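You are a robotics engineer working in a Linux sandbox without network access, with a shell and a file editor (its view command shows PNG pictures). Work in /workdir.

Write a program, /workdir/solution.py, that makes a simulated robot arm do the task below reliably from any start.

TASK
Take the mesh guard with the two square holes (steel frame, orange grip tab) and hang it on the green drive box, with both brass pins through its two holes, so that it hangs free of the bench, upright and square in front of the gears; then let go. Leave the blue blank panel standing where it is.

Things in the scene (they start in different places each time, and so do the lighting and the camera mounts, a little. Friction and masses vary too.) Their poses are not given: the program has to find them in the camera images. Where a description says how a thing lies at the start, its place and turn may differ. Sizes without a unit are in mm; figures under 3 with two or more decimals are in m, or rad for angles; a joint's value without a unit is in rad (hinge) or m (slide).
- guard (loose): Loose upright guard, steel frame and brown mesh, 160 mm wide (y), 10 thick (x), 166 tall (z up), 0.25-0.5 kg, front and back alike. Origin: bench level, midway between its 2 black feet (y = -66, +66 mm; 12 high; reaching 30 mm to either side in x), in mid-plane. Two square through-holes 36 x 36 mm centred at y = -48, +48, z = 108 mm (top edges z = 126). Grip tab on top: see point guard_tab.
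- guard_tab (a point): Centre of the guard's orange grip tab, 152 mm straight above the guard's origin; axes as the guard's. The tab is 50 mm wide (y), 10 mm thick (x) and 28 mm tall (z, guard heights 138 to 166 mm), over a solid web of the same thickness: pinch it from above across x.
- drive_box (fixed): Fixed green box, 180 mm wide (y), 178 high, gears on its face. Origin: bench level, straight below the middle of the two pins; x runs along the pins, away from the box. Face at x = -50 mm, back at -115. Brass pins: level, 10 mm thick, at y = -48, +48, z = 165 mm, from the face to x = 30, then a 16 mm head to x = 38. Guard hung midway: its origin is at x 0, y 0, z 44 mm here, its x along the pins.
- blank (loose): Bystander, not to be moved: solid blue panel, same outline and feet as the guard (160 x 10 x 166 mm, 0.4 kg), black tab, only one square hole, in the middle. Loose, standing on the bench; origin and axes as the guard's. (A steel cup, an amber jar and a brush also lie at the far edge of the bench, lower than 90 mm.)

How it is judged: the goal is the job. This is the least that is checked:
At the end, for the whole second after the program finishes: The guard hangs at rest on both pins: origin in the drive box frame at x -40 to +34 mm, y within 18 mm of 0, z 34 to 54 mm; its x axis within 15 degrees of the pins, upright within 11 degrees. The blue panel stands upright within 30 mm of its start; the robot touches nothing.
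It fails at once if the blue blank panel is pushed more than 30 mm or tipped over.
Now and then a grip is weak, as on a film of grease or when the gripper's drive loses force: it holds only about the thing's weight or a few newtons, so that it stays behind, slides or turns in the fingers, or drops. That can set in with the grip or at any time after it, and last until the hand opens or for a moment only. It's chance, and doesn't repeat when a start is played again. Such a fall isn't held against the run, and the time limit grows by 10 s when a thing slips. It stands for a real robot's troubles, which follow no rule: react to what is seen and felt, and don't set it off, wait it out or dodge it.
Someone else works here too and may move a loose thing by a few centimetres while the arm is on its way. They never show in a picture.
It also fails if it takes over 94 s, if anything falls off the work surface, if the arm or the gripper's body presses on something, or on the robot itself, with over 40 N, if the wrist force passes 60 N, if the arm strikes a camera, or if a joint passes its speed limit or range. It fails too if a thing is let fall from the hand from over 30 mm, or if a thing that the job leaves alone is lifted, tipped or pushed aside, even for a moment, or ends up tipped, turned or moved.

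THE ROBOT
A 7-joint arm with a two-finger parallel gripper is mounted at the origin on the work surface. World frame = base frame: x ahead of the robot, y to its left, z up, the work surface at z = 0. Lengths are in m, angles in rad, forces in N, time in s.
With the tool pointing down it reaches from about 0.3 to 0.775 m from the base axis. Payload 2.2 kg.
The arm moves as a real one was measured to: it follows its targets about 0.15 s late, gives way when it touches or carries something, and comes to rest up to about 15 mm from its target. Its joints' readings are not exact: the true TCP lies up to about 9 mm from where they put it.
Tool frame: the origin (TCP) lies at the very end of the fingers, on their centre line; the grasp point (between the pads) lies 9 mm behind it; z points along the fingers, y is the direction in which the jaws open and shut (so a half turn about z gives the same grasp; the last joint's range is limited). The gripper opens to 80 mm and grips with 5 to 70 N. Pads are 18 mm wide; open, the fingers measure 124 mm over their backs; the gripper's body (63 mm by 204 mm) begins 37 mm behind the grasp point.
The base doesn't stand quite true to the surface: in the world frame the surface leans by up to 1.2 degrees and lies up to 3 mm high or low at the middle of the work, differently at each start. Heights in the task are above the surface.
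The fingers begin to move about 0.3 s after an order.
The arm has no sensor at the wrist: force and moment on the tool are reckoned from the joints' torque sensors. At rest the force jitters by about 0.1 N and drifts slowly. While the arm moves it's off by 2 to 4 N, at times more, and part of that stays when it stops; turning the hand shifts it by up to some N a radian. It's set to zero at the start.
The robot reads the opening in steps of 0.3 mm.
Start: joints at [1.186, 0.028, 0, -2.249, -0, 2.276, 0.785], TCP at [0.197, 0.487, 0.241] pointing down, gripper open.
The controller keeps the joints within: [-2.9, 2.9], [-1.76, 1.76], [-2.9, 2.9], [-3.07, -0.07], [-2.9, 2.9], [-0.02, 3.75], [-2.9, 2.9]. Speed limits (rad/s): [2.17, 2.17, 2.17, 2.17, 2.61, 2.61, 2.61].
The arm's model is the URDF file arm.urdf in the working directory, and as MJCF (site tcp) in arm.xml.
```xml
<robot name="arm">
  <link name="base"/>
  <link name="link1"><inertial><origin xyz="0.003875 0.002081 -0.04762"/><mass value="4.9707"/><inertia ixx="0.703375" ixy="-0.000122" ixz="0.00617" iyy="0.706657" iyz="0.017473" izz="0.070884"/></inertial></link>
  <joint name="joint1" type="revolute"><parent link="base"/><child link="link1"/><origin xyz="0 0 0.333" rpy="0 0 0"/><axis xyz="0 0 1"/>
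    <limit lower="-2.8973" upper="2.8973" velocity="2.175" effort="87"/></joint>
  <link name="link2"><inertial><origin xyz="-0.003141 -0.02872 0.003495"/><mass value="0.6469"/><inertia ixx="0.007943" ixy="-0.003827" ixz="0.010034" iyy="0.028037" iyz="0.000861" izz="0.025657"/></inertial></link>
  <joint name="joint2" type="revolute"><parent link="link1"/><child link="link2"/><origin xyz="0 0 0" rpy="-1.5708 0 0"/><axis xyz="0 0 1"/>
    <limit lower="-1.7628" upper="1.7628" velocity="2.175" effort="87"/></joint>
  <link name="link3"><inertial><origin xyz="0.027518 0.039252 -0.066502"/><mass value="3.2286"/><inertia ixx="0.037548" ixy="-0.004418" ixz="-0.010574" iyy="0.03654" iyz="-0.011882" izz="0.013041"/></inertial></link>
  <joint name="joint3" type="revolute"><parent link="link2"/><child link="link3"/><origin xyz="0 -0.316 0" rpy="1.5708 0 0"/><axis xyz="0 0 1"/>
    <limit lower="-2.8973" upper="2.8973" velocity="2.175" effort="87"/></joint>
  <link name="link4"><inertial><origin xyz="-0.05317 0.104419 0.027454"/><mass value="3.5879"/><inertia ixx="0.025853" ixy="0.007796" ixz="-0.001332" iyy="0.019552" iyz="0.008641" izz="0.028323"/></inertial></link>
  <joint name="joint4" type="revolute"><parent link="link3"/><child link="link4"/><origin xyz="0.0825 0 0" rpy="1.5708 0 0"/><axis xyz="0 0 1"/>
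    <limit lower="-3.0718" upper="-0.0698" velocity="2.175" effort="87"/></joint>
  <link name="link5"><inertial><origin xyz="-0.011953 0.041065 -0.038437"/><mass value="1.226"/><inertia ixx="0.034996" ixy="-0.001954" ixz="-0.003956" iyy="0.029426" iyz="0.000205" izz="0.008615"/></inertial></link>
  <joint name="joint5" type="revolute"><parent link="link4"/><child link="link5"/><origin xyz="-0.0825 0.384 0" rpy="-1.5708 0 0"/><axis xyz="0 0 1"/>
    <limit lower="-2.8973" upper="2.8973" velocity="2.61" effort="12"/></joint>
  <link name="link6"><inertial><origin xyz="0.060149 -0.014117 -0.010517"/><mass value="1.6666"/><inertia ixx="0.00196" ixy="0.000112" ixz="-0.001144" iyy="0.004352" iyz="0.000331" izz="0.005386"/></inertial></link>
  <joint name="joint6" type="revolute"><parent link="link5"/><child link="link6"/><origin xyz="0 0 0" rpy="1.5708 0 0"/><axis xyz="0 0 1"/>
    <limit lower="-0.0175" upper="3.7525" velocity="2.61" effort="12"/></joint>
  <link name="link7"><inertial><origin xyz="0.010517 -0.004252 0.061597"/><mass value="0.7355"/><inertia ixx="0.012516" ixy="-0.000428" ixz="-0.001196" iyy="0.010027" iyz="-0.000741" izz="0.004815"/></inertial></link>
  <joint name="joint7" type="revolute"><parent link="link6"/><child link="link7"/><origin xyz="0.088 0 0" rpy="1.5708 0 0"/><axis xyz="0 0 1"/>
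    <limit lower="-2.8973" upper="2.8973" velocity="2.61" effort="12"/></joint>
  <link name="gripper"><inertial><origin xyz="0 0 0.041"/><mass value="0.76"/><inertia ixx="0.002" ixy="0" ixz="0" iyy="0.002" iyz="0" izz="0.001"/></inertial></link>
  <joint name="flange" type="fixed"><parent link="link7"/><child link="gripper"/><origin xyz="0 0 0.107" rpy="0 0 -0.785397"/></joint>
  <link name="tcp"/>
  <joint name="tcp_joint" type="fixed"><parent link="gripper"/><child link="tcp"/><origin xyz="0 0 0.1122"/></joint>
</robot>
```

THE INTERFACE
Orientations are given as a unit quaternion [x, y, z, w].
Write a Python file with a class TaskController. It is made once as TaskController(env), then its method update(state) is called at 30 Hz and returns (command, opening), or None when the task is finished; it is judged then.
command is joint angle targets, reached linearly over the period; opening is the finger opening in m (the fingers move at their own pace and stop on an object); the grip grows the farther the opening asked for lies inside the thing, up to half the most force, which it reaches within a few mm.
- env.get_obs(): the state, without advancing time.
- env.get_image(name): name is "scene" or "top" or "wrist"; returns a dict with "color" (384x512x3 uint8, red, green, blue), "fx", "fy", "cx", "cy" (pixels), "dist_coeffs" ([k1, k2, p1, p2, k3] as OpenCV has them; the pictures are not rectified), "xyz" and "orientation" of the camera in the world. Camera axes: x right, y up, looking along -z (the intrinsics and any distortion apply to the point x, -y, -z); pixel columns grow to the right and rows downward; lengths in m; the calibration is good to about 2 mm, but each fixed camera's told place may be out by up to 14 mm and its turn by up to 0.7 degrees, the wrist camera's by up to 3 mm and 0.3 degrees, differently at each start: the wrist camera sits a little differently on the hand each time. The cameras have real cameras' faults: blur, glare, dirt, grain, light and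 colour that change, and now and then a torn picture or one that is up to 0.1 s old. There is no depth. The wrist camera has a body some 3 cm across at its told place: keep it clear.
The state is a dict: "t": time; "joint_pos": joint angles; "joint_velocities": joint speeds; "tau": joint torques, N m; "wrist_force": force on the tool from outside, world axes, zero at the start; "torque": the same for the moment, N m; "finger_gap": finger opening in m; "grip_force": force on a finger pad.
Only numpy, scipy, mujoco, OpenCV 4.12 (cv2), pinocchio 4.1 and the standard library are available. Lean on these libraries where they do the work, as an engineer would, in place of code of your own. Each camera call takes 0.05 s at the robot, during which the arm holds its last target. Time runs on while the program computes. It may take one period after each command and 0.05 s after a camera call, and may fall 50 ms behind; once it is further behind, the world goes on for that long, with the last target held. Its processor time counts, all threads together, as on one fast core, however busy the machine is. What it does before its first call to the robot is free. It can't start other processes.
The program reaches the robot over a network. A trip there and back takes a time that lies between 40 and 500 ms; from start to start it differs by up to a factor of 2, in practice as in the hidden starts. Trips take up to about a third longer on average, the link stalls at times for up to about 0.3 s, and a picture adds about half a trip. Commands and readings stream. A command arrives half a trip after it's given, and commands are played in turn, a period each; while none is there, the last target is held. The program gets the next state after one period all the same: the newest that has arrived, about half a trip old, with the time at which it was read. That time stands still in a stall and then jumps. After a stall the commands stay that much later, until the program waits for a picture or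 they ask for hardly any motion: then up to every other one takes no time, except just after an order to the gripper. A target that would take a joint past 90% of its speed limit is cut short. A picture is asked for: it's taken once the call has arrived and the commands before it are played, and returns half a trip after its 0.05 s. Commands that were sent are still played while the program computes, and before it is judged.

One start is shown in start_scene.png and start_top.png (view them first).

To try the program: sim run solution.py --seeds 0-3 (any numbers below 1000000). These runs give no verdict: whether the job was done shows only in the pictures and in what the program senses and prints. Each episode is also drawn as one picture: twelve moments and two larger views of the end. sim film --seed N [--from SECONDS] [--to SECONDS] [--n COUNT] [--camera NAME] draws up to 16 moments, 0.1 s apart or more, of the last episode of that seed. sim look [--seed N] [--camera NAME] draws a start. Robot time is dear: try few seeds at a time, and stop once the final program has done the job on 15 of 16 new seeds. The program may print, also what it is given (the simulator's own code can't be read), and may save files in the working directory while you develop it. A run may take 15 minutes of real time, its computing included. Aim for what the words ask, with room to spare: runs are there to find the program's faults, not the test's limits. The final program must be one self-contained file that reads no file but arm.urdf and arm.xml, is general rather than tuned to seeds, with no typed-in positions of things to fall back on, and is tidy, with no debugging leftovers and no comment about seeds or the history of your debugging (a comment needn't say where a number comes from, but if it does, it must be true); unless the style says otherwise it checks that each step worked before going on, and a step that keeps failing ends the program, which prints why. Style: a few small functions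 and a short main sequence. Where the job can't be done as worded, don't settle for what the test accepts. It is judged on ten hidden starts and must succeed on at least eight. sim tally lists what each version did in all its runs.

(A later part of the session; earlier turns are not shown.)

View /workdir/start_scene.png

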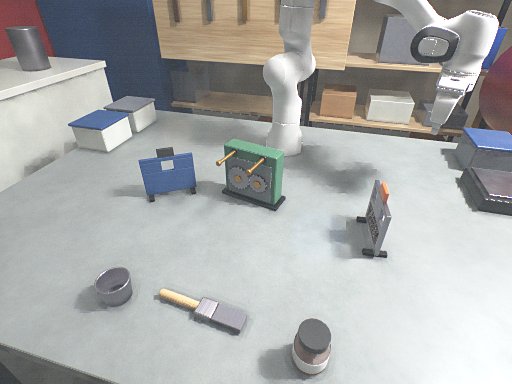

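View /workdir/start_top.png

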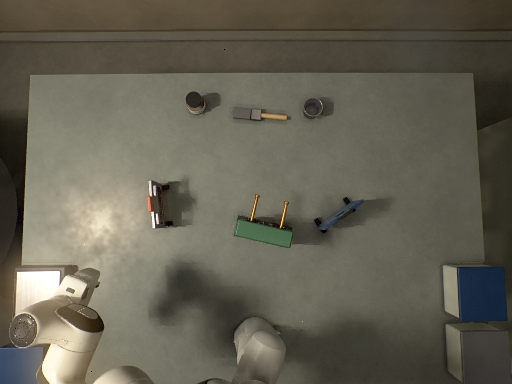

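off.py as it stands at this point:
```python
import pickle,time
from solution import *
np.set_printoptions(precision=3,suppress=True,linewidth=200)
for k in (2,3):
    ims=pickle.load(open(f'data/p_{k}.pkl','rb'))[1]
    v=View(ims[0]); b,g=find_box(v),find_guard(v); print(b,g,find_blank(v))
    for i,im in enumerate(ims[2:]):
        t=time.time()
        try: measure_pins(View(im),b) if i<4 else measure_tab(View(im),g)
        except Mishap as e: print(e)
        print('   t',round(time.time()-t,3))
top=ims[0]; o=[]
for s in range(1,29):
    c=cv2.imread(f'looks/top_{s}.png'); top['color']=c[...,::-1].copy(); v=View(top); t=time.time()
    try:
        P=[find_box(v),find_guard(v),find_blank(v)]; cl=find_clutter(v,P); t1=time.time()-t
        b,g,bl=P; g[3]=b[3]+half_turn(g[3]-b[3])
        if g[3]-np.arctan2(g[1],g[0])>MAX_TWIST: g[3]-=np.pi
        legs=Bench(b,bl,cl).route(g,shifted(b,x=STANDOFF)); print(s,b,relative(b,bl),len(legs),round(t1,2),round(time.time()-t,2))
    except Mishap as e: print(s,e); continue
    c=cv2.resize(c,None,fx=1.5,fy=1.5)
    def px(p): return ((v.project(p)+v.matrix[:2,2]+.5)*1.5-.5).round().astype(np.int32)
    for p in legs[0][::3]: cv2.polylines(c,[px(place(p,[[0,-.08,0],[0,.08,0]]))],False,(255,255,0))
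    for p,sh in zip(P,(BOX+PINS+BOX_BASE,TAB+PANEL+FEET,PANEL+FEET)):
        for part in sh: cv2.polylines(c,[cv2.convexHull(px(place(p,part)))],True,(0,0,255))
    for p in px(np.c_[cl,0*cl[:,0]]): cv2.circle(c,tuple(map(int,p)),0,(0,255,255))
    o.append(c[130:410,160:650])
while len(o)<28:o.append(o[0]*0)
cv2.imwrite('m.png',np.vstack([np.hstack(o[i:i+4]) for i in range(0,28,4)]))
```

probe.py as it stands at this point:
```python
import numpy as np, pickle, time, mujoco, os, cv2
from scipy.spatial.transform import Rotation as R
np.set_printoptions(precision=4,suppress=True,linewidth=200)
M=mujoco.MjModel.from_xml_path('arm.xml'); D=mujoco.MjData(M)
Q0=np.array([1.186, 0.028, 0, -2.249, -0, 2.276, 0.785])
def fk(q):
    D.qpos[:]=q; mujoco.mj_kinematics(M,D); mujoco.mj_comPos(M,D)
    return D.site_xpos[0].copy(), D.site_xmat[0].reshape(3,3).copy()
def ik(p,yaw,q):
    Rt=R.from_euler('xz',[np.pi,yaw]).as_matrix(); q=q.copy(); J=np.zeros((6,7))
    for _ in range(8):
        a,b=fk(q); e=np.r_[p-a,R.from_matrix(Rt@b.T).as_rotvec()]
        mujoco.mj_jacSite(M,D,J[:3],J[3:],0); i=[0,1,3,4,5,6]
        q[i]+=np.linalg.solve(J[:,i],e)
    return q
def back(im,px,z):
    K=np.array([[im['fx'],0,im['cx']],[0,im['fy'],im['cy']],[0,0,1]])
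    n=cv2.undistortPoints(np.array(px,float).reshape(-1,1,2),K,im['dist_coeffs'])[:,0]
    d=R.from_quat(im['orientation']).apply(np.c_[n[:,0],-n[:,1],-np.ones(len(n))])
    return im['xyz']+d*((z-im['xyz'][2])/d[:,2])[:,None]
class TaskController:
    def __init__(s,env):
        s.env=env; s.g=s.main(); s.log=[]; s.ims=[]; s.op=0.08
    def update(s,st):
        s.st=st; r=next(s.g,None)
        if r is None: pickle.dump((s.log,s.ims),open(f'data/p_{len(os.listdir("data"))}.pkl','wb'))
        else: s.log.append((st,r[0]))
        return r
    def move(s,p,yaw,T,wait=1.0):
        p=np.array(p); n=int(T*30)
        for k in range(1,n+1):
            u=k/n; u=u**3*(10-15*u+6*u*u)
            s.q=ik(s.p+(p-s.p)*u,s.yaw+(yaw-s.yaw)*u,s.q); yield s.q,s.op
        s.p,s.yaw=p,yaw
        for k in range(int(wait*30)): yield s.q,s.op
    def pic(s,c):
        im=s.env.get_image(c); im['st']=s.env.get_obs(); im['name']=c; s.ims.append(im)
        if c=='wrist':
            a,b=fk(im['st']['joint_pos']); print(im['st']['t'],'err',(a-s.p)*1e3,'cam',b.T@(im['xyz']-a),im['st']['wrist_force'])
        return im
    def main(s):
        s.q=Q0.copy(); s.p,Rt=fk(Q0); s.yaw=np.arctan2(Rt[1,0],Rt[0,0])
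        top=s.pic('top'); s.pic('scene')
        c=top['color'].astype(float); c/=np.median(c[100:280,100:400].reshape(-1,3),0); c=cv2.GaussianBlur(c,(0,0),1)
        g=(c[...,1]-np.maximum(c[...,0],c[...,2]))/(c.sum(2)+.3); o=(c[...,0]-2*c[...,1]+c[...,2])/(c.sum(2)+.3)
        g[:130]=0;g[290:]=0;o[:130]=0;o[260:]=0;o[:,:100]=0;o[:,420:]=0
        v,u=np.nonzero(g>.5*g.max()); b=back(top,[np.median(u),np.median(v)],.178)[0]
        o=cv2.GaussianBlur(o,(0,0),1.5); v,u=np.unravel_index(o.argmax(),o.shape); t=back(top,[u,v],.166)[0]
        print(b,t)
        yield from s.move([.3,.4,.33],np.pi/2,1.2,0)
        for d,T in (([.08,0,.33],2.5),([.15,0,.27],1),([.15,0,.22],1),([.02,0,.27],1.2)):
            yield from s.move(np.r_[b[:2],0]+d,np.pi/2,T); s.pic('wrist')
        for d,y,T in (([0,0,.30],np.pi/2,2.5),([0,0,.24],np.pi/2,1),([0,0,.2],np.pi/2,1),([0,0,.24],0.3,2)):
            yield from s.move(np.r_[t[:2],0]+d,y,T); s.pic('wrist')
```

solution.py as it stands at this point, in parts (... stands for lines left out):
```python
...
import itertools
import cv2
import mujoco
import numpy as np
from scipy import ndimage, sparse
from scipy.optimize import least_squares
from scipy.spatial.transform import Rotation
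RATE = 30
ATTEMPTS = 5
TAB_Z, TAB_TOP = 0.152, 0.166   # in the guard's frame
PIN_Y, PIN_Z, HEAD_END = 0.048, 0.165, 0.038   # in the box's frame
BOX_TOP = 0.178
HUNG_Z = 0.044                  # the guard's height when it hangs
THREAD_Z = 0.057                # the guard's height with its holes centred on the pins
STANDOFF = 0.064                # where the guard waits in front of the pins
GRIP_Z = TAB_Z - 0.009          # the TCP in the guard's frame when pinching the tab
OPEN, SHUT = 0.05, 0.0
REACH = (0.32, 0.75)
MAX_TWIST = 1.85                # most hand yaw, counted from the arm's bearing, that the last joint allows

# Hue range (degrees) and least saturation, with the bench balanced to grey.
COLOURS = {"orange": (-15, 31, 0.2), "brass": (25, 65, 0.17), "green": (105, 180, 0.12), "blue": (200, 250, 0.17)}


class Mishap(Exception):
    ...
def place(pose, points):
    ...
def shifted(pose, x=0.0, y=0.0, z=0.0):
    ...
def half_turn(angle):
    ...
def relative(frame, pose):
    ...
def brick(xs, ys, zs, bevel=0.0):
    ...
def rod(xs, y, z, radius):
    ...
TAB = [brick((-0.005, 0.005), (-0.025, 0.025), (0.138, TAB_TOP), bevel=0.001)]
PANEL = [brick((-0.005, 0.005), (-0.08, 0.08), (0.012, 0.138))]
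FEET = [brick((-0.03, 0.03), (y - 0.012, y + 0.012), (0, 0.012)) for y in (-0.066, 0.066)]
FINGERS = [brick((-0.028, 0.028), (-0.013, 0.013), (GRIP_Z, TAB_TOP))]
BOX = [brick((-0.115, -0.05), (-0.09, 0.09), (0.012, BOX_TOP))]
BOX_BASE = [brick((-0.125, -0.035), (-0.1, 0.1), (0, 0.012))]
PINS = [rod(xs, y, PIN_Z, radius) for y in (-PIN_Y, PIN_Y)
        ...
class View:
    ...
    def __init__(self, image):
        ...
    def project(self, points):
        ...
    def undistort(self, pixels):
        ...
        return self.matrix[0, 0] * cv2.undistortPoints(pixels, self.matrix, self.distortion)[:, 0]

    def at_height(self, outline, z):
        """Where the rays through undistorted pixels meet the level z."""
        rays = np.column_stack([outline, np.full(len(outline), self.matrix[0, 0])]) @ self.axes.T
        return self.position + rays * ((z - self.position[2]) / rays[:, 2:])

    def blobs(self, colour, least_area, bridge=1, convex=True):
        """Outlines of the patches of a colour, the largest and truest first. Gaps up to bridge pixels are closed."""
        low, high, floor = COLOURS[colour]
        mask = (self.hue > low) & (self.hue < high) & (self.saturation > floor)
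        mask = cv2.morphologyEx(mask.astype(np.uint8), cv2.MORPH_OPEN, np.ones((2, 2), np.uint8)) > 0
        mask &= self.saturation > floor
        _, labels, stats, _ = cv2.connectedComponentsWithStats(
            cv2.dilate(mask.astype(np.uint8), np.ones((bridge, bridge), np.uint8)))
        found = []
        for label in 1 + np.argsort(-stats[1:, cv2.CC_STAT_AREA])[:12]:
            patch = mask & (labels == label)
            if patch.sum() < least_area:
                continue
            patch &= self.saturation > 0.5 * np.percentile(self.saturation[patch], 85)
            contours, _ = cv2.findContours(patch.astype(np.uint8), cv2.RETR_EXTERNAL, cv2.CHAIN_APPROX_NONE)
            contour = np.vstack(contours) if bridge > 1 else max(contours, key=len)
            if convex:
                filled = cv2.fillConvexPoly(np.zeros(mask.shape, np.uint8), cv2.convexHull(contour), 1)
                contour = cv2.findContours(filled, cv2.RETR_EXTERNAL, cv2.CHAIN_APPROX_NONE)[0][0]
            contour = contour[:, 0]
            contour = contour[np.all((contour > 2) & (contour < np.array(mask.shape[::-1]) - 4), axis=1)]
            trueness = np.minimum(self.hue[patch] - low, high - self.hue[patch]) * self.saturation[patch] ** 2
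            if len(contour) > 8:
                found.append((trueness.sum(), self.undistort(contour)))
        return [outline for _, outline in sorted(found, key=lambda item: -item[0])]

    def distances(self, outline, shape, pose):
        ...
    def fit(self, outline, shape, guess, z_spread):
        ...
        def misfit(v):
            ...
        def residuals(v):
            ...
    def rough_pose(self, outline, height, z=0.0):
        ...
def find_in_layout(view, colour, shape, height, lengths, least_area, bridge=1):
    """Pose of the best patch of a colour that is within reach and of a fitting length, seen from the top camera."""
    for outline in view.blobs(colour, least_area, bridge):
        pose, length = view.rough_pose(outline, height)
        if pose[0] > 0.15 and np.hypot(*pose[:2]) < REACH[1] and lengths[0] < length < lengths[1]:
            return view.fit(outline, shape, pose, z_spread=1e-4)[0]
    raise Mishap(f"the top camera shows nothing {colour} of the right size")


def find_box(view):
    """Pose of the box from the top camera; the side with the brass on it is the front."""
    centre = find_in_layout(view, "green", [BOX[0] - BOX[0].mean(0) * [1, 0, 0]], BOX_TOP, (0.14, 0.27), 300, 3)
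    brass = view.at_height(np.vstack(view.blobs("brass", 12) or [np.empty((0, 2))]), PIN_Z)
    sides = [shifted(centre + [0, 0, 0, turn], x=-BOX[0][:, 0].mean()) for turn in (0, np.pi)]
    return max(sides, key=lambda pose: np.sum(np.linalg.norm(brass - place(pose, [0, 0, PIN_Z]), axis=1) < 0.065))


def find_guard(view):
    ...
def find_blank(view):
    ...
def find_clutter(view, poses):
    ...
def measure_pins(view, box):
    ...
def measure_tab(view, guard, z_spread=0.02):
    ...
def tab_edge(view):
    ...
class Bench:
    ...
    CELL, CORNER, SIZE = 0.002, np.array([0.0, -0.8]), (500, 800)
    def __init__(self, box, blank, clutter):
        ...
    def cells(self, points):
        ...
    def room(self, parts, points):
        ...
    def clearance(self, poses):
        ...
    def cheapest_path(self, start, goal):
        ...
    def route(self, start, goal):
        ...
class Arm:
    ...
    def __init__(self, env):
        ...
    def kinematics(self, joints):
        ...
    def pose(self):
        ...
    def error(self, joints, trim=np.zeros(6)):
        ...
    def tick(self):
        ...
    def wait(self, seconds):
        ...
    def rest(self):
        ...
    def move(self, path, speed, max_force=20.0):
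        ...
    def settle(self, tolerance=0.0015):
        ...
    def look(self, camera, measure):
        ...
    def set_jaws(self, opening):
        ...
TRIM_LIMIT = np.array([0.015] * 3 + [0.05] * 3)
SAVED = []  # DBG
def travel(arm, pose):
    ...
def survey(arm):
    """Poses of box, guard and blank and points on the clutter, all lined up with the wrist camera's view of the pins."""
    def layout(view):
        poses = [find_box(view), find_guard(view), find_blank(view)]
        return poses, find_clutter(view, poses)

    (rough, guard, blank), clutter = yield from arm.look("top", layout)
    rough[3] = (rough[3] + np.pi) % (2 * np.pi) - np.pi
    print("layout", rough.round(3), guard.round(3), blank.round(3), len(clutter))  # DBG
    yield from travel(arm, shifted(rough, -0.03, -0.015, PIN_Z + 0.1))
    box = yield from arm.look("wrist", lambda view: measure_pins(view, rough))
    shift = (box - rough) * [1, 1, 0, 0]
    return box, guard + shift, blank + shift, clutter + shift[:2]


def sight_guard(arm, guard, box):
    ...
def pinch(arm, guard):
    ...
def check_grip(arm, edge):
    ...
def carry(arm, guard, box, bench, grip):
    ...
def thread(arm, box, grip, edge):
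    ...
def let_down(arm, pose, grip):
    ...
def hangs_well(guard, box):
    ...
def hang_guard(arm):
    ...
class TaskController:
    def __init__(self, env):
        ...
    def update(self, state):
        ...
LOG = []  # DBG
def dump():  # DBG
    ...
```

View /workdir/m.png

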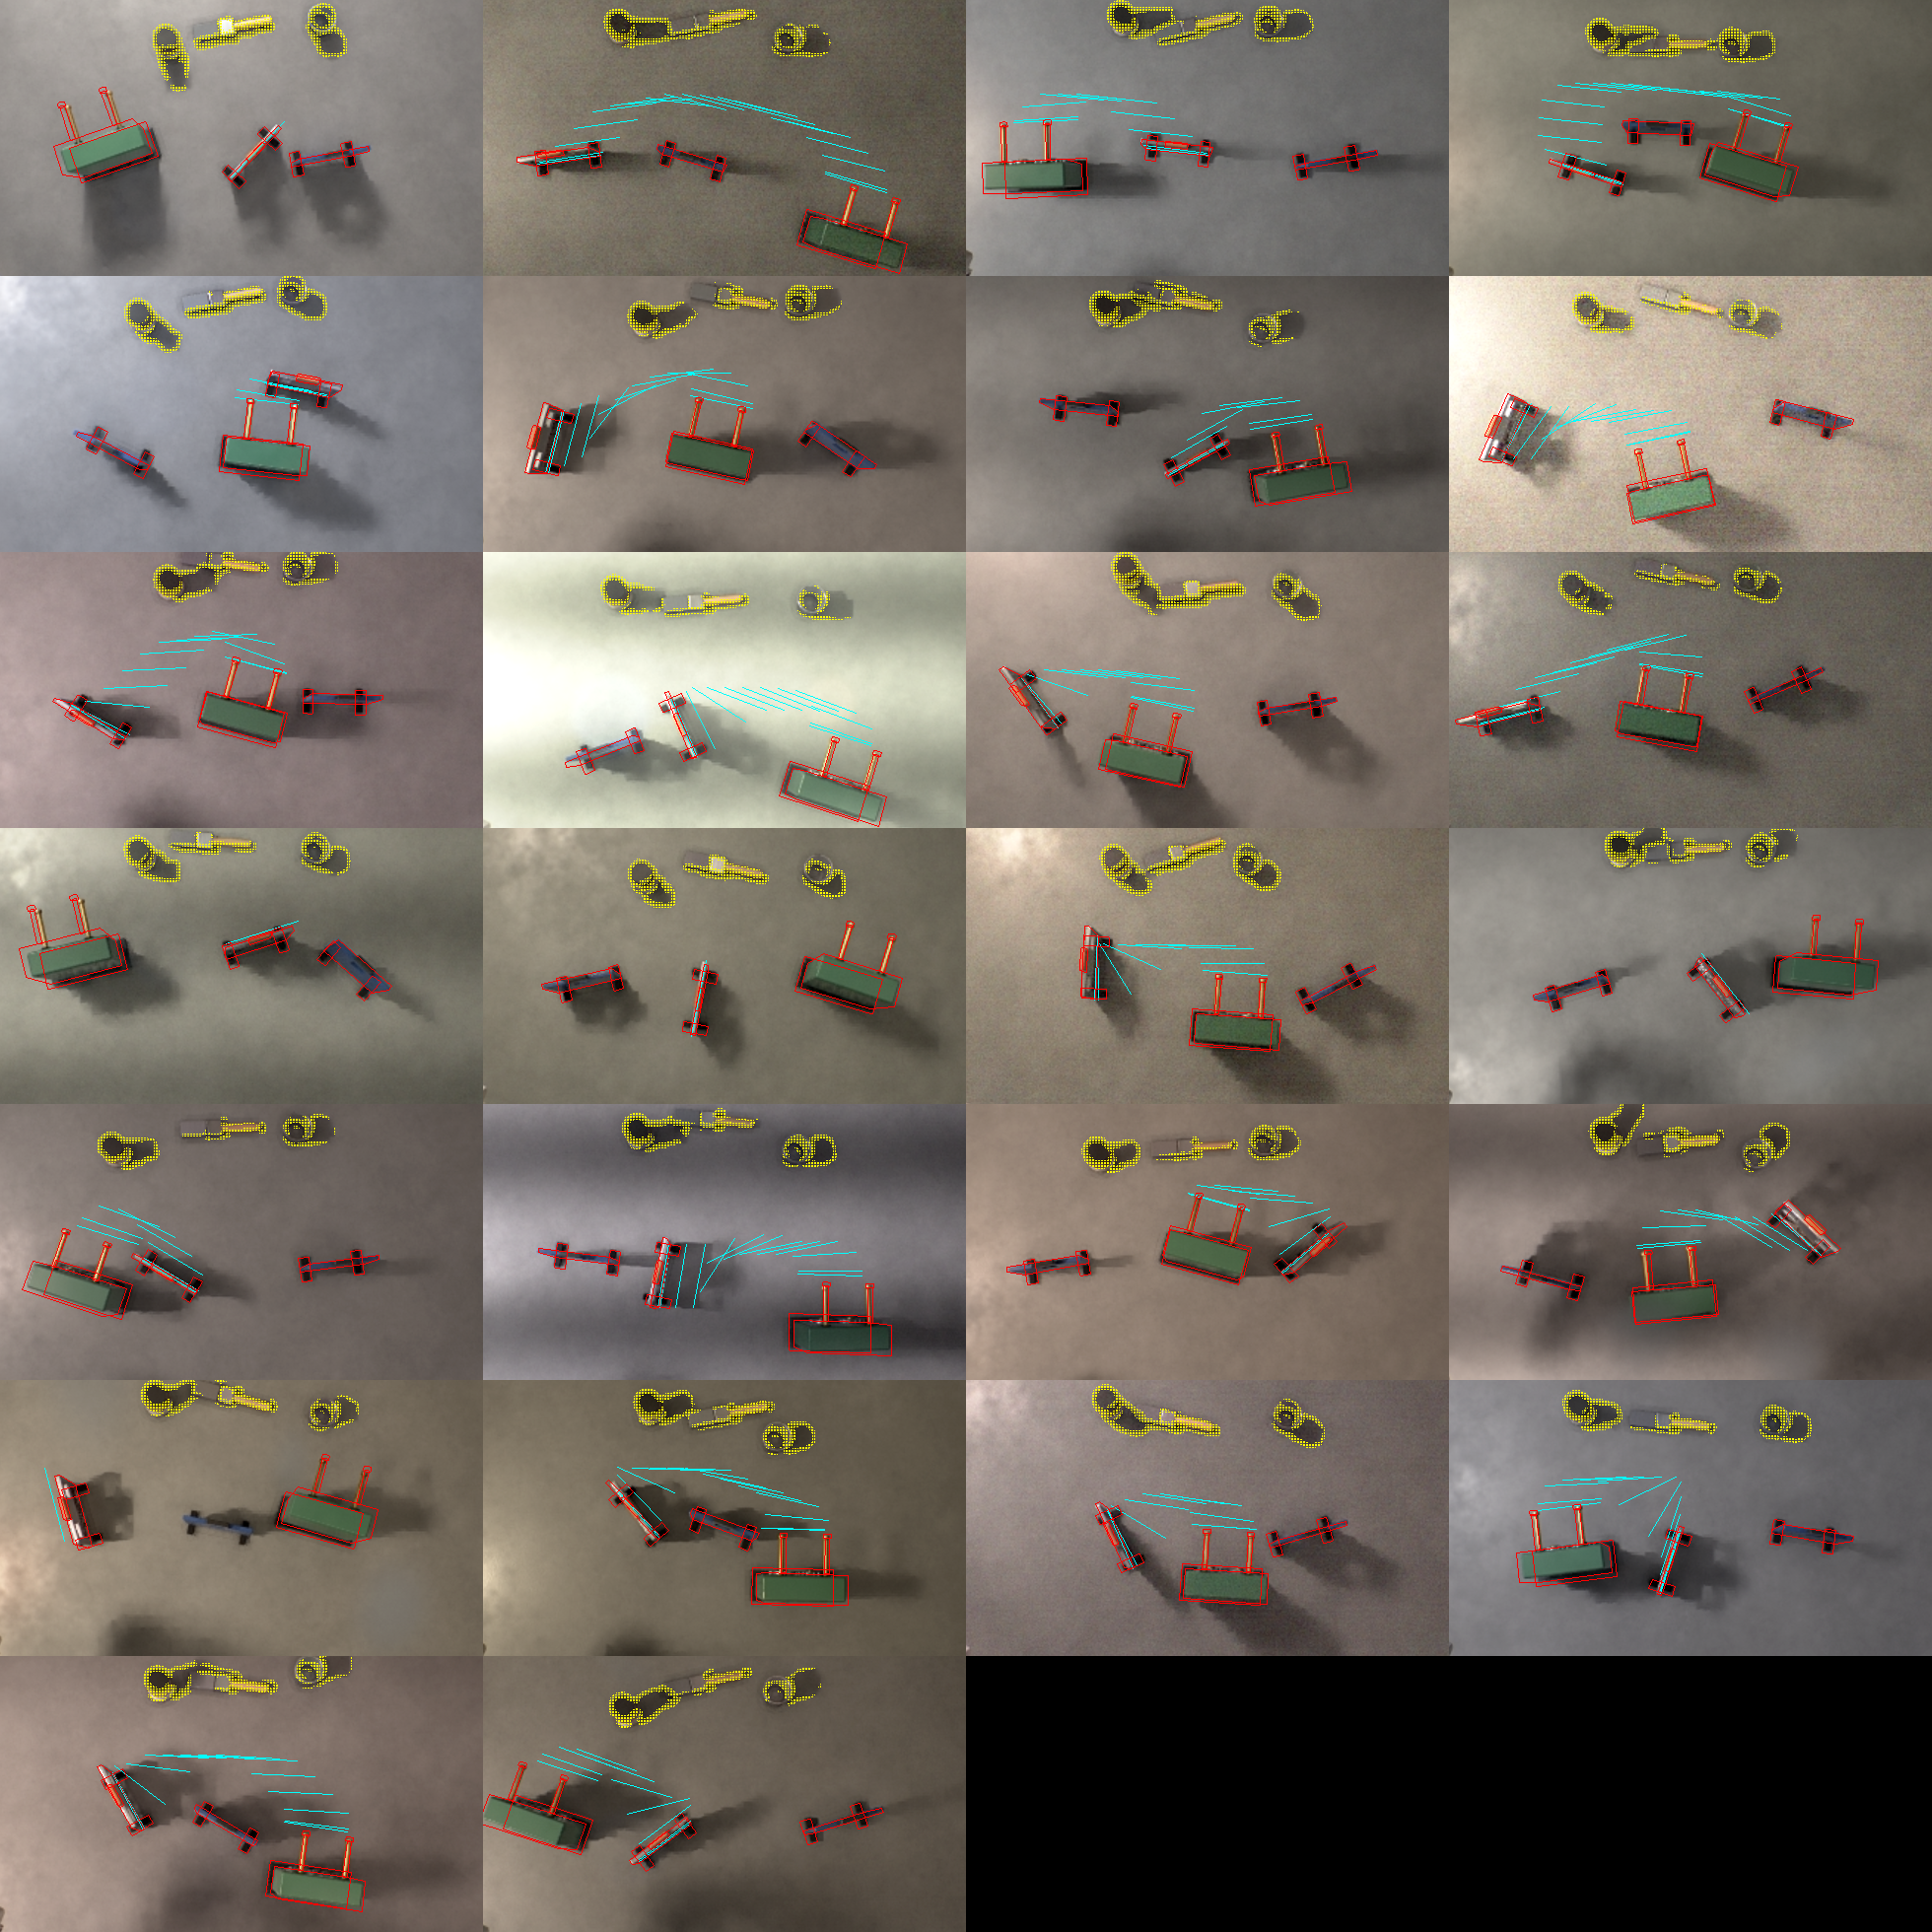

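```bash
cd /workdir; python3 - <<'E'
s=open('solution.py').read()
s=s.replace('''        mask = cv2.morphologyEx(mask.astype(np.uint8), cv2.MORPH_OPEN, np.ones((2, 2), np.uint8)) > 0
        mask &= self.saturation > floor
''','''        mask = ndimage.binary_opening(mask, np.ones((2, 2)))
''')
s=s.replace('''    def blobs(self''','''    def crop_to_work_area(self):
        """Ignore colours outside the part of the bench that the arm can reach in front of it."""
        rows, columns = np.mgrid[2:self.hue.shape[0]:4, 2:self.hue.shape[1]:4]
        x, y, _ = self.at_height(self.undistort(np.dstack([columns, rows])), 0.12).T
        inside = (np.hypot(x, y) < REACH[1]) & (np.abs(np.arctan2(y, x)) < 1.1)
        self.saturation *= np.kron(inside.reshape(rows.shape), np.ones((4, 4), bool))

    def blobs(self''')
s=s.replace("if pose[0] > 0.15 and np.hypot(*pose[:2]) < REACH[1] and lengths","if lengths")
s=s.replace("that is within reach and of a fitting length","that has a fitting length")
s=s.replace("REACH = (0.32, 0.75)","REACH = (0.31, 0.775)")
s=s.replace('''    return max(sides, key=lambda pose: np.sum(np.linalg.norm(brass - place(pose, [0, 0, PIN_Z]), axis=1) < 0.065))
''','''    near = [np.linalg.norm(brass - place(pose, [0, 0, PIN_Z]), axis=1) < 0.075 for pose in sides]
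    front = np.argmax([np.sum(points) for points in near])
    if near[front].sum() < 30:
        raise Mishap("the top camera shows no pins on the box")
    box = view.fit(view.project(brass[near[front]]), PINS, sides[front], z_spread=1e-4)[0]
    return np.append(box[:3], (box[3] + np.pi) % (2 * np.pi) - np.pi)
''')
s=s.replace('view.blobs("brass", 12)','view.blobs("brass", 12, convex=False)')
s=s.replace("    rough[3] = (rough[3] + np.pi) % (2 * np.pi) - np.pi\n","")
s=s.replace("        poses = [find_box","        view.crop_to_work_area()\n        poses = [find_box")
open('solution.py','w').write(s)
s=open('off.py').read()
s=s.replace("v=View(top);","v=View(top); v.crop_to_work_area();").replace("precision=3","precision=4")
open('off.py','w').write(s)
E
python3 off.py | grep -v '^   t'
```

View /workdir/m.png

```text
[ 0.512   0.3791 -0.      0.0743] [ 0.5128  0.044  -0.     -0.1184] [ 0.1518 -0.7683  0.      1.5119]
pins [0.5218 0.3824 0.0055 0.0363] 0.9163346613545816
pins [0.5203 0.3833 0.0042 0.0388] 0.8942598187311178
pins [0.5194 0.384  0.004  0.0381] 0.875
pins [0.5214 0.3833 0.0054 0.0394] 0.9195046439628483
tab [ 0.5056  0.0651 -0.0118 -0.1059] 1.0
tab [ 0.5055  0.0687 -0.0026 -0.0982] 0.9951690821256038
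tab [ 0.5053  0.0703 -0.0008 -0.1009] 0.9809885931558935
tab [ 0.5046  0.0694 -0.0012 -0.0962] 1.0
[ 0.3997 -0.3618  0.     -0.2844] [ 0.5175  0.345  -0.      0.1671] [ 0.1532 -0.7722 -0.      1.5441]
pins [ 0.3902 -0.3742 -0.0004 -0.3041] 0.9523809523809523
the wrist camera does not show both pins
the wrist camera does not show both pins
pins [ 0.3908 -0.374  -0.0019 -0.3038] 0.9879032258064516
tab [ 0.7256  0.0072 -0.0027  0.2063] 0.7611940298507462
the wrist camera does not show the guard standing or hanging
the wrist camera does not show the guard standing or hanging
the wrist camera does not show the guard standing or hanging
the wrist camera does not show the guard standing or hanging
gaps [0.0316 0.0204] 0.019181400537490845 37
1 [0.6109 0.2904 0.     0.3592] [-0.2689 -0.4752 -0.     -0.1687] 1 0.06 0.12
gaps [0.15   0.0192] 0.019181400537490845 60
2 [ 0.4001 -0.3619  0.     -0.2918] [-0.0006  0.41   -0.      0.0166] 1 0.06 0.13
gaps [0.1532 0.02  ] 0.020000001415610313 34
3 [ 0.5438  0.3616 -0.      0.0706] [-0.0752 -0.7017  0.      0.1118] 1 0.06 0.1
gaps [0.0755 0.0188] 0.018781399354338646 53
4 [ 0.5624 -0.1958  0.     -0.2938] [-0.0389  0.2259 -0.      0.2715] 1 0.07 0.11
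gaps [0.0388 0.02  ] 0.020000001415610313 15
5 [ 0.5441 -0.1071  0.     -0.1169] [-0.1112  0.3512 -0.     -0.3562] 1 0.05 0.07
gaps [0.2405 0.02  ] 0.020000001415610313 32
6 [ 0.499   0.0861  0.     -0.0756] [ 0.0627  0.1798 -0.      0.6432] 1 0.05 0.1
gaps [0.2548 0.0192] 0.019181400537490845 39
7 [ 0.5408 -0.0239  0.     -0.2166] [ 0.0148 -0.2943 -0.     -0.3814] 1 0.05 0.12
gaps [0.062  0.0188] 0.018787600100040436 25
8 [ 0.4841 -0.2414  0.      0.1785] [ 0.1818  0.4716 -0.     -0.2519] 1 0.06 0.09
gaps [0.2358 0.0192] 0.019181400537490845 33
9 [0.4501 0.0191 0.     0.223 ] [ 0.038  -0.3664 -0.     -0.4775] 1 0.05 0.1
gaps [0.158  0.0196] 0.019575200974941254 36
10 [ 0.5711 -0.0649  0.     -0.2514] [ 0.0314 -0.2122 -0.      0.2517] 1 0.06 0.11
gaps [0.052  0.0196] 0.019575200974941254 37
11 [ 0.3999 -0.3157  0.     -0.3233] [-0.1411  0.5154 -0.      0.6294] 1 0.08 0.12
gaps [0.1218 0.0188] 0.018787600100040436 31
12 [ 0.4721  0.0832  0.     -0.2261] [ 0.1332 -0.3142 -0.      0.3944] 1 0.05 0.09
gaps [0.19 0.02] 0.020000001415610313 38
13 [ 0.562   0.0196  0.     -0.1675] [ 0.0653 -0.2789 -0.      0.5767] 1 0.05 0.1
gaps [0.0772 0.0188] 0.0 39
14 [0.6483 0.3558 0.     0.2281] [-0.2297 -0.6362 -0.     -0.9572] 3 0.06 0.11
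gaps [0.1692 0.0192] 0.0020000000949949026 38
15 [ 0.6054 -0.3577  0.     -0.3184] [-0.2761  0.5893 -0.      0.5583] 3 0.05 0.13
gaps [0.1222 0.0204] 0.020393799990415573 34
16 [ 0.4938 -0.1119  0.     -0.0632] [ 0.045  -0.2339 -0.      0.5542] 1 0.05 0.1
gaps [0.0775 0.02  ] 0.0 36
17 [ 0.6255 -0.3627  0.     -0.0897] [-0.1679  0.5836 -0.      0.4077] 3 0.05 0.1
gaps [0.127  0.0192] 0.019181400537490845 33
18 [ 0.5319 -0.3289  0.     -0.3029] [-0.1673  0.5973 -0.      0.4132] 1 0.05 0.11
gaps [0.0423 0.0196] 0.019575200974941254 25
19 [ 0.5244  0.3115  0.     -0.2887] [ 0.162  -0.5631 -0.      0.4318] 1 0.05 0.08
gaps [0.0848 0.02  ] 0.020000001415610313 38
20 [ 0.4258 -0.3103  0.      0.0266] [ 0.1171  0.6024 -0.     -0.1333] 1 0.05 0.09
gaps [0.0751 0.0192] 0.019181400537490845 27
21 [ 0.6095 -0.058   0.     -0.2593] [-0.1975  0.3473 -0.      0.447 ] 1 0.05 0.08
gaps [0.1111 0.02  ] 0.020000001415610313 32
22 [0.5018 0.0056 0.     0.1315] [ 0.0133  0.2983 -0.     -0.3794] 1 0.05 0.08
gaps [0.2127 0.0192] 0.012393800541758537 51
23 [ 0.639  -0.2574  0.     -0.2747] [-0.158   0.2322 -0.      0.1043] 3 0.05 0.13
gaps [0.0508 0.0104] 0.010393800213932991 43
24 [ 0.4826 -0.2153  0.     -0.0194] [ 0.0639  0.175  -0.     -0.3142] 1 0.05 0.09
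gaps [0.0924 0.02  ] 0.020000001415610313 27
25 [ 0.4909 -0.0872  0.     -0.0368] [ 0.0474 -0.1875 -0.      0.3222] 1 0.05 0.09
gaps [0.0803 0.02  ] 0.020000001415610313 36
26 [ 0.5388  0.2484 -0.      0.1461] [-0.0907 -0.5694  0.     -0.3111] 1 0.05 0.09
gaps [0.1004 0.0188] 0.018787600100040436 44
27 [ 0.4281 -0.2253  0.     -0.1347] [ 0.0325  0.222  -0.     -0.3828] 1 0.05 0.1
gaps [0.1214 0.0196] 0.019575200974941254 30
28 [ 0.5672  0.3691  0.     -0.3304] [ 0.1655 -0.6726 -0.      0.6466] 1 0.05 0.09
```

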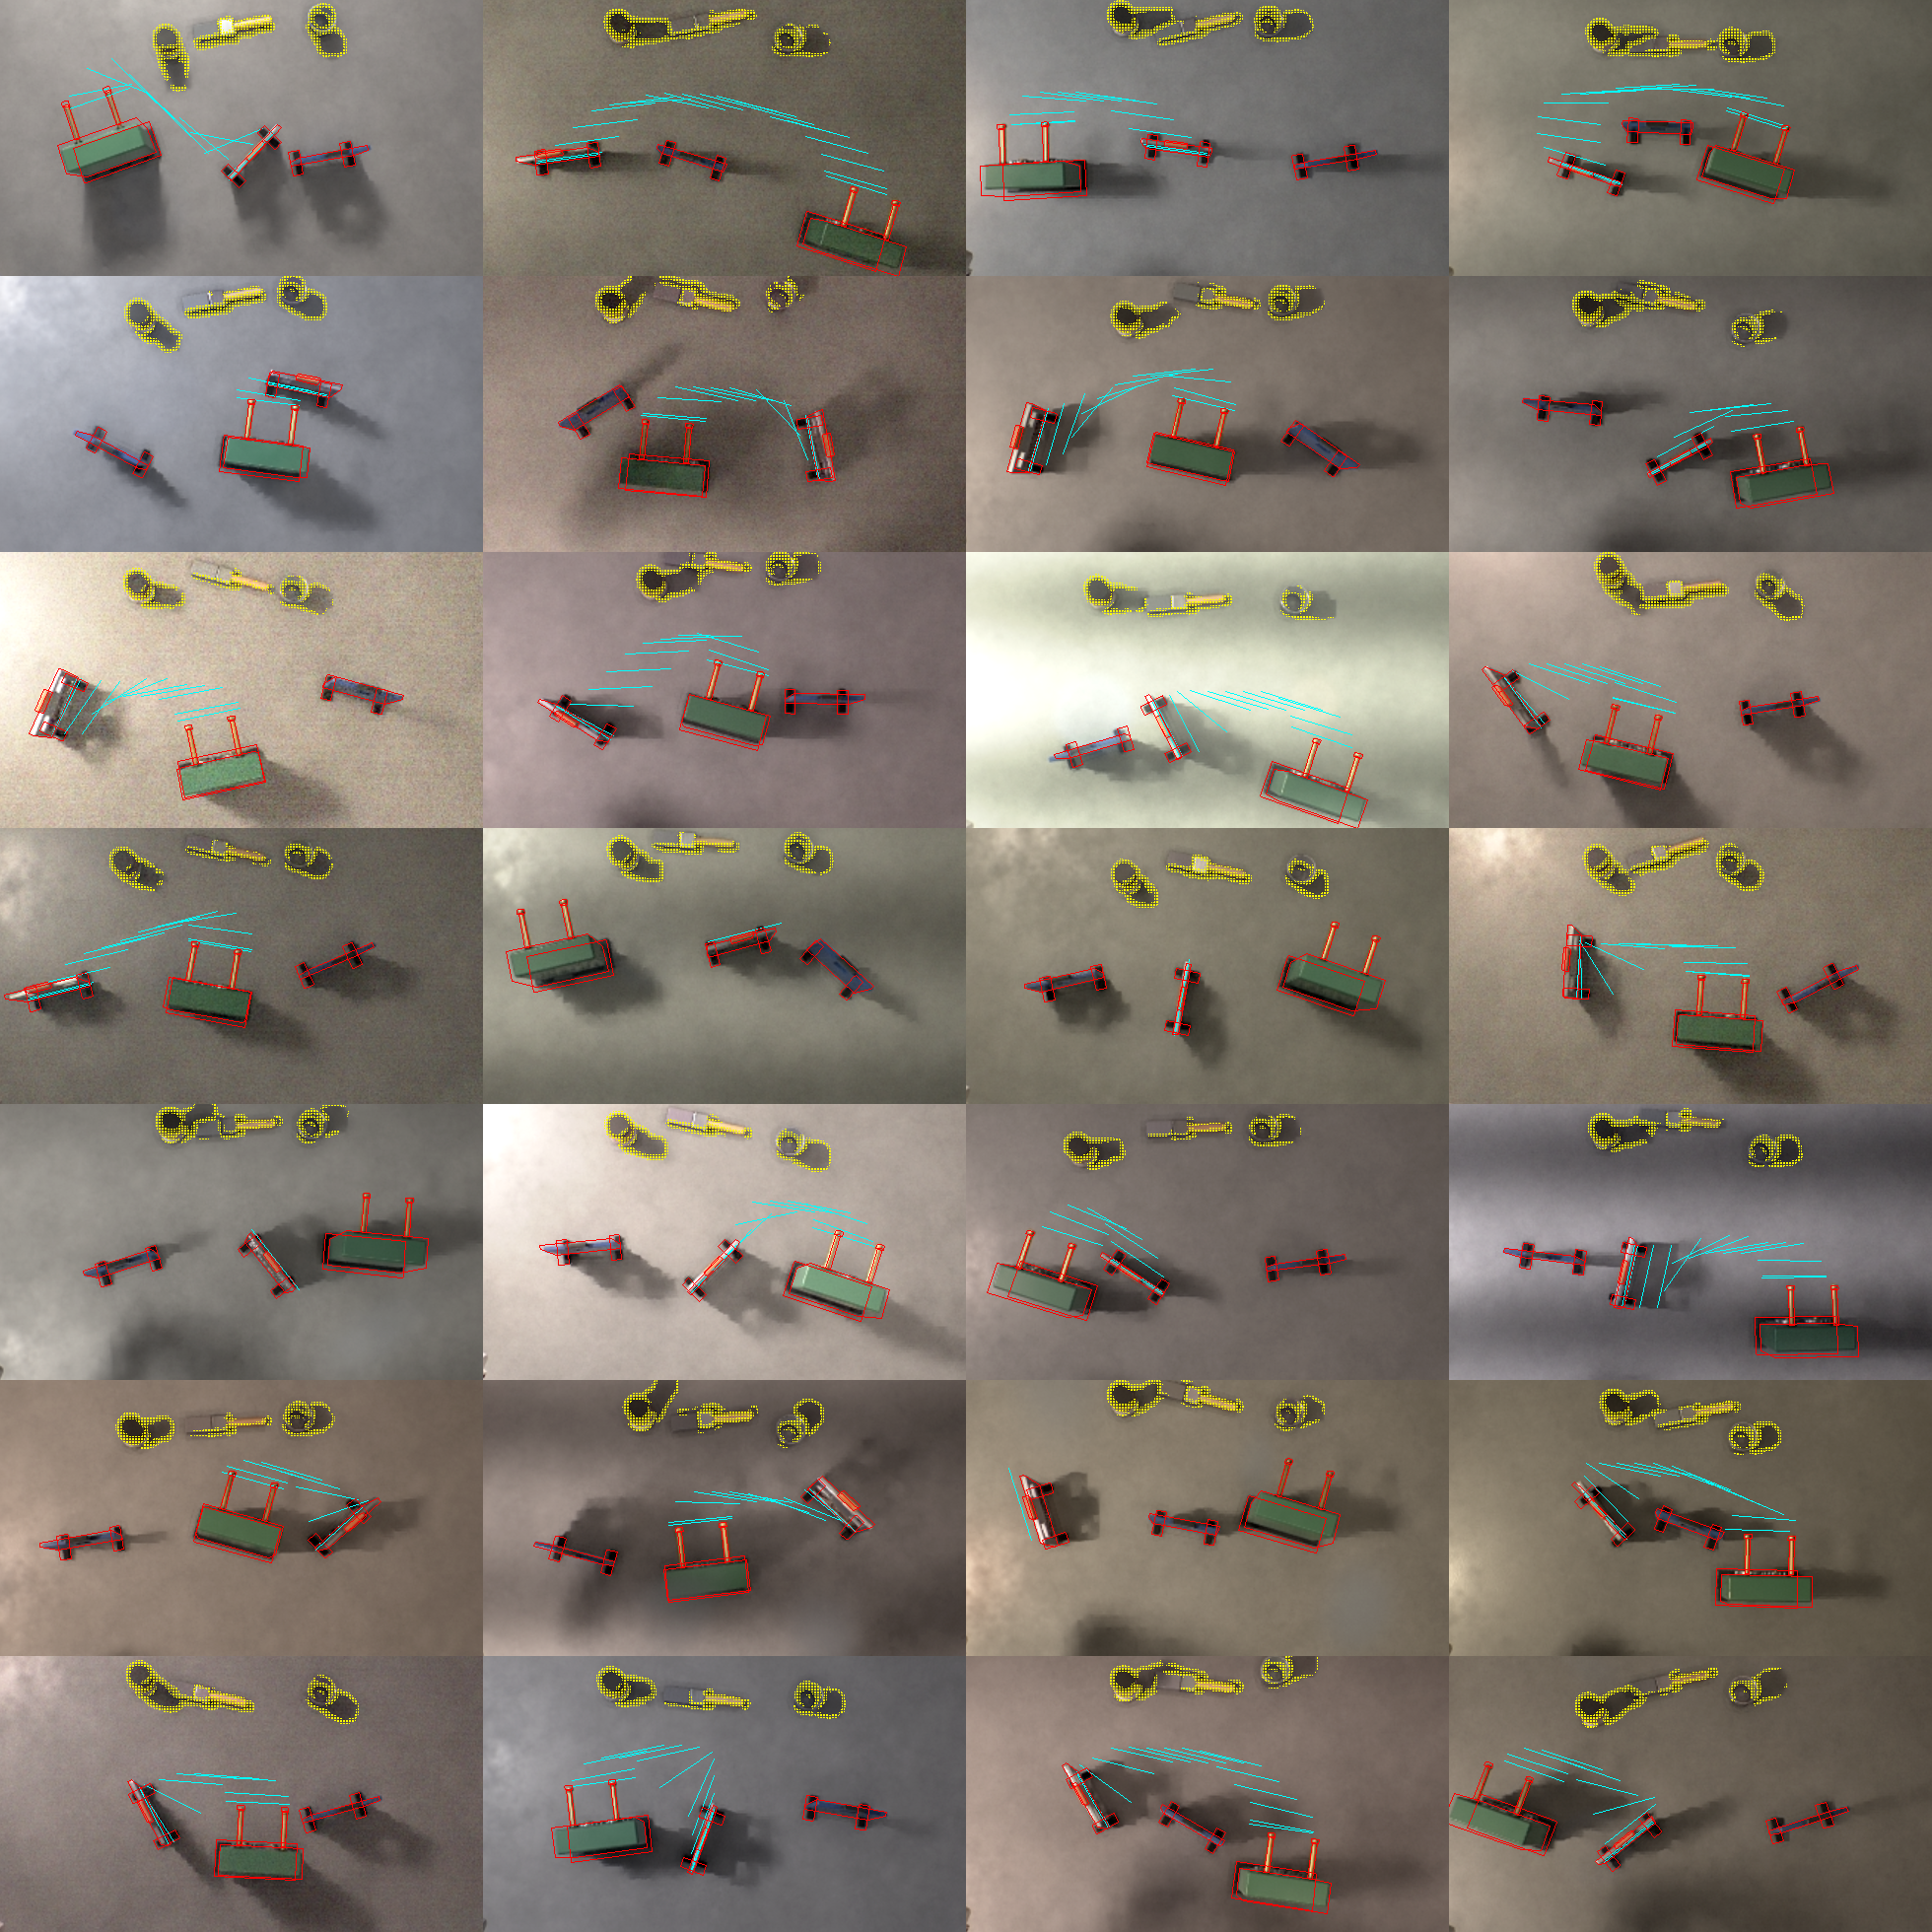

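```bash
cd /workdir; sim run solution.py --seeds 1-3
```

```text
seed 1: ran (10.01 s, 0.07 s of it while the program computed)
  peaks (forces smoothed over 0.04 s; joint_speed as a share of its limit): {'wrist_N': 1.84, 'joint_speed': 0.42}
  printed:
    layout [0.605 0.306 0.    0.322] [ 0.512 -0.051 -0.     0.791] [ 0.501 -0.22   0.     0.157] 4617
    pins [0.6132 0.2812 0.0043 0.3002] 0.9645390070921985
    tab [ 0.5477 -0.1003 -0.0739  0.773 ] 0.5891891891891892
    tab [ 0.5464 -0.0989 -0.0699  0.7792] 0.543010752688172
    tab [ 0.5426 -0.0959 -0.0593  0.7856] 0.6363636363636364
    At 8.5 s: the wrist camera does not show the guard standing or hanging.
    Giving up: the wrist camera does not show the guard standing or hanging.
    data/r_431735.pkl
seed 2: ran (48.09 s, 0.19 s of it while the program computed)
  peaks (forces smoothed over 0.04 s; joint_speed as a share of its limit): {'wrist_N': 4.56, 'joint_speed': 0.34}; upsets: ['guard was moved 19 mm at 12.2 s']
  printed:
    layout [ 0.399 -0.362  0.    -0.287] [ 0.518  0.345 -0.     0.154] [ 0.519  0.033 -0.    -0.279] 2460
    pins [ 0.3901 -0.374  -0.0021 -0.2983] 0.9664429530201343
    tab [0.5139 0.3327 0.0081 0.1992] 1.0
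    tab [0.5288 0.3267 0.0122 0.1996] 0.9731800766283525
    tab [0.53   0.3237 0.0072 0.1939] 1.0
    guard 14.9333 [-0.0713  0.708   0.0093  0.4922]
      settle 17.0583 [  2.7  -1.7   1.1   9.7 -17.8  14.5] [ 0.6 -0.7 -0.6]
      settle 18.1 [-0.8 -0.7  1.1  1.8 -5.2  5.7] [-0.1 -0.1 -0.5]
    check [4.26769894 4.97228853 5.43488599]
    grip 20.9083 [0.     0.0005 0.142 ] 0.009796 34.91013586521149
    gaps [0.1403628 0.0195752] 0.019575200974941254 59
      settle 30.5917 [ -2.1   3.    7.6 -21.2 -17.  -32.9] [-0.6 -1.3 -3.5]
      settle 31.8333 [ 0.3  0.9  1.  -6.9 -1.5 -9.3] [ 0.2 -0.2 -4.3]
    edge 33.1417 0.0032523962384090055 34.91286098957062 [ 0.1 -0.1 -4.6]
    in 35.9333 [ 0.0007  0.0018  0.1975 -0.028 ] [ 2.7 -1.2 -4.8]
    down 37.5917 [-0.0025  0.0033  0.1407 -0.0281] [ 1.5  1.  -2.2]
    tab [ 0.3839 -0.4012 -0.0147 -0.5124] 0.43478260869565216
    tab [ 0.4136 -0.3278  0.0352  1.1824] 0.9407407407407408
    tab [ 0.3958 -0.3762  0.0321 -0.2963] 0.5744047619047619
    tab [ 0.3742 -0.313   0.1135  1.3658] 0.9333333333333333
    tab [ 0.3959 -0.3763  0.0319 -0.2935] 0.5744047619047619
    tab [ 0.3739 -0.3128  0.1171  1.3687] 0.9282296650717703
    tab [ 0.3959 -0.3763  0.0318 -0.2948] 0.5744047619047619
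    tab [ 0.3739 -0.3128  0.1171  1.3687] 0.9282296650717703
    At 46.5 s: the wrist camera does not show the guard standing or hanging.
    Giving up: the wrist camera does not show the guard standing or hanging.
    data/r_424670.pkl
seed 3: ran (33.71 s, 0.06 s of it while the program computed)
  peaks (forces smoothed over 0.04 s; joint_speed as a share of its limit): {'wrist_N': 5.58, 'joint_speed': 0.4}; upsets: ['guard was moved 25 mm at 5.6 s']
  printed:
    layout [ 0.512  0.379 -0.     0.072] [ 0.513  0.044 -0.    -0.111] [ 0.491 -0.32  -0.     0.197] 4157
    pins [0.5206 0.3837 0.0055 0.0408] 0.9276729559748428
    tab [ 0.5054  0.069  -0.0011 -0.1047] 1.0
    tab [ 0.5053  0.0714  0.0016 -0.0978] 0.985239852398524
    guard 8.8 [-0.028  -0.3115 -0.0039 -0.1386]
      settle 10.7333 [  1.8   1.8   1.6   2.  -20.9 -16. ] [-2.  -1.  -2.5]
      settle 11.65 [-1.2 -0.   0.4  0.1 -6.4 -7.7] [-2.8 -0.6 -3.6]
    check [1.96298205 2.71596266 2.99662238]
    grip 13.9083 [0.000e+00 1.000e-04 1.425e-01] 0.009796 34.802969098091125
    gaps [0.13000001 0.0215752 ] 0.02157519944012165 32
      settle 20.5167 [ -2.7  -3.9   8.6   3.  -11.9  -6.6] [-1.8 -0.2 -6.6]
      settle 21.625 [ 0.6 -1.7  1.4 -1.6 -4.7 -0.9] [-0.9 -1.6 -6. ]
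      settle 22.5667 [-0.3 -0.9  0.8 -1.2 -1.1  0.2] [-1.  -0.8 -5.3]
    edge 23.6083 -1.0006673102102113 34.78252708911896 [-0.6 -1.  -5.4]
    in 26.3667 [ 0.0004 -0.0006  0.1989 -0.0019] [-0.3  0.2 -7.7]
    down 27.9667 [-0.0033 -0.0031  0.1414 -0.0021] [-1.5 -2.2 -8.4]
    tab [0.5184 0.3792 0.0461 0.0331] 0.9732824427480916
    guard 31.2417 [-0.0024 -0.0045  0.0405 -0.0077]
    The guard hangs on both pins.
    data/r_415892.pkl
seed 1 drawn, picture: /workdir/pics/film_7_1.png
seed 2 drawn, picture: /workdir/pics/film_7_2.png
seed 3 drawn, picture: /workdir/pics/film_7_3.png
3 run
```

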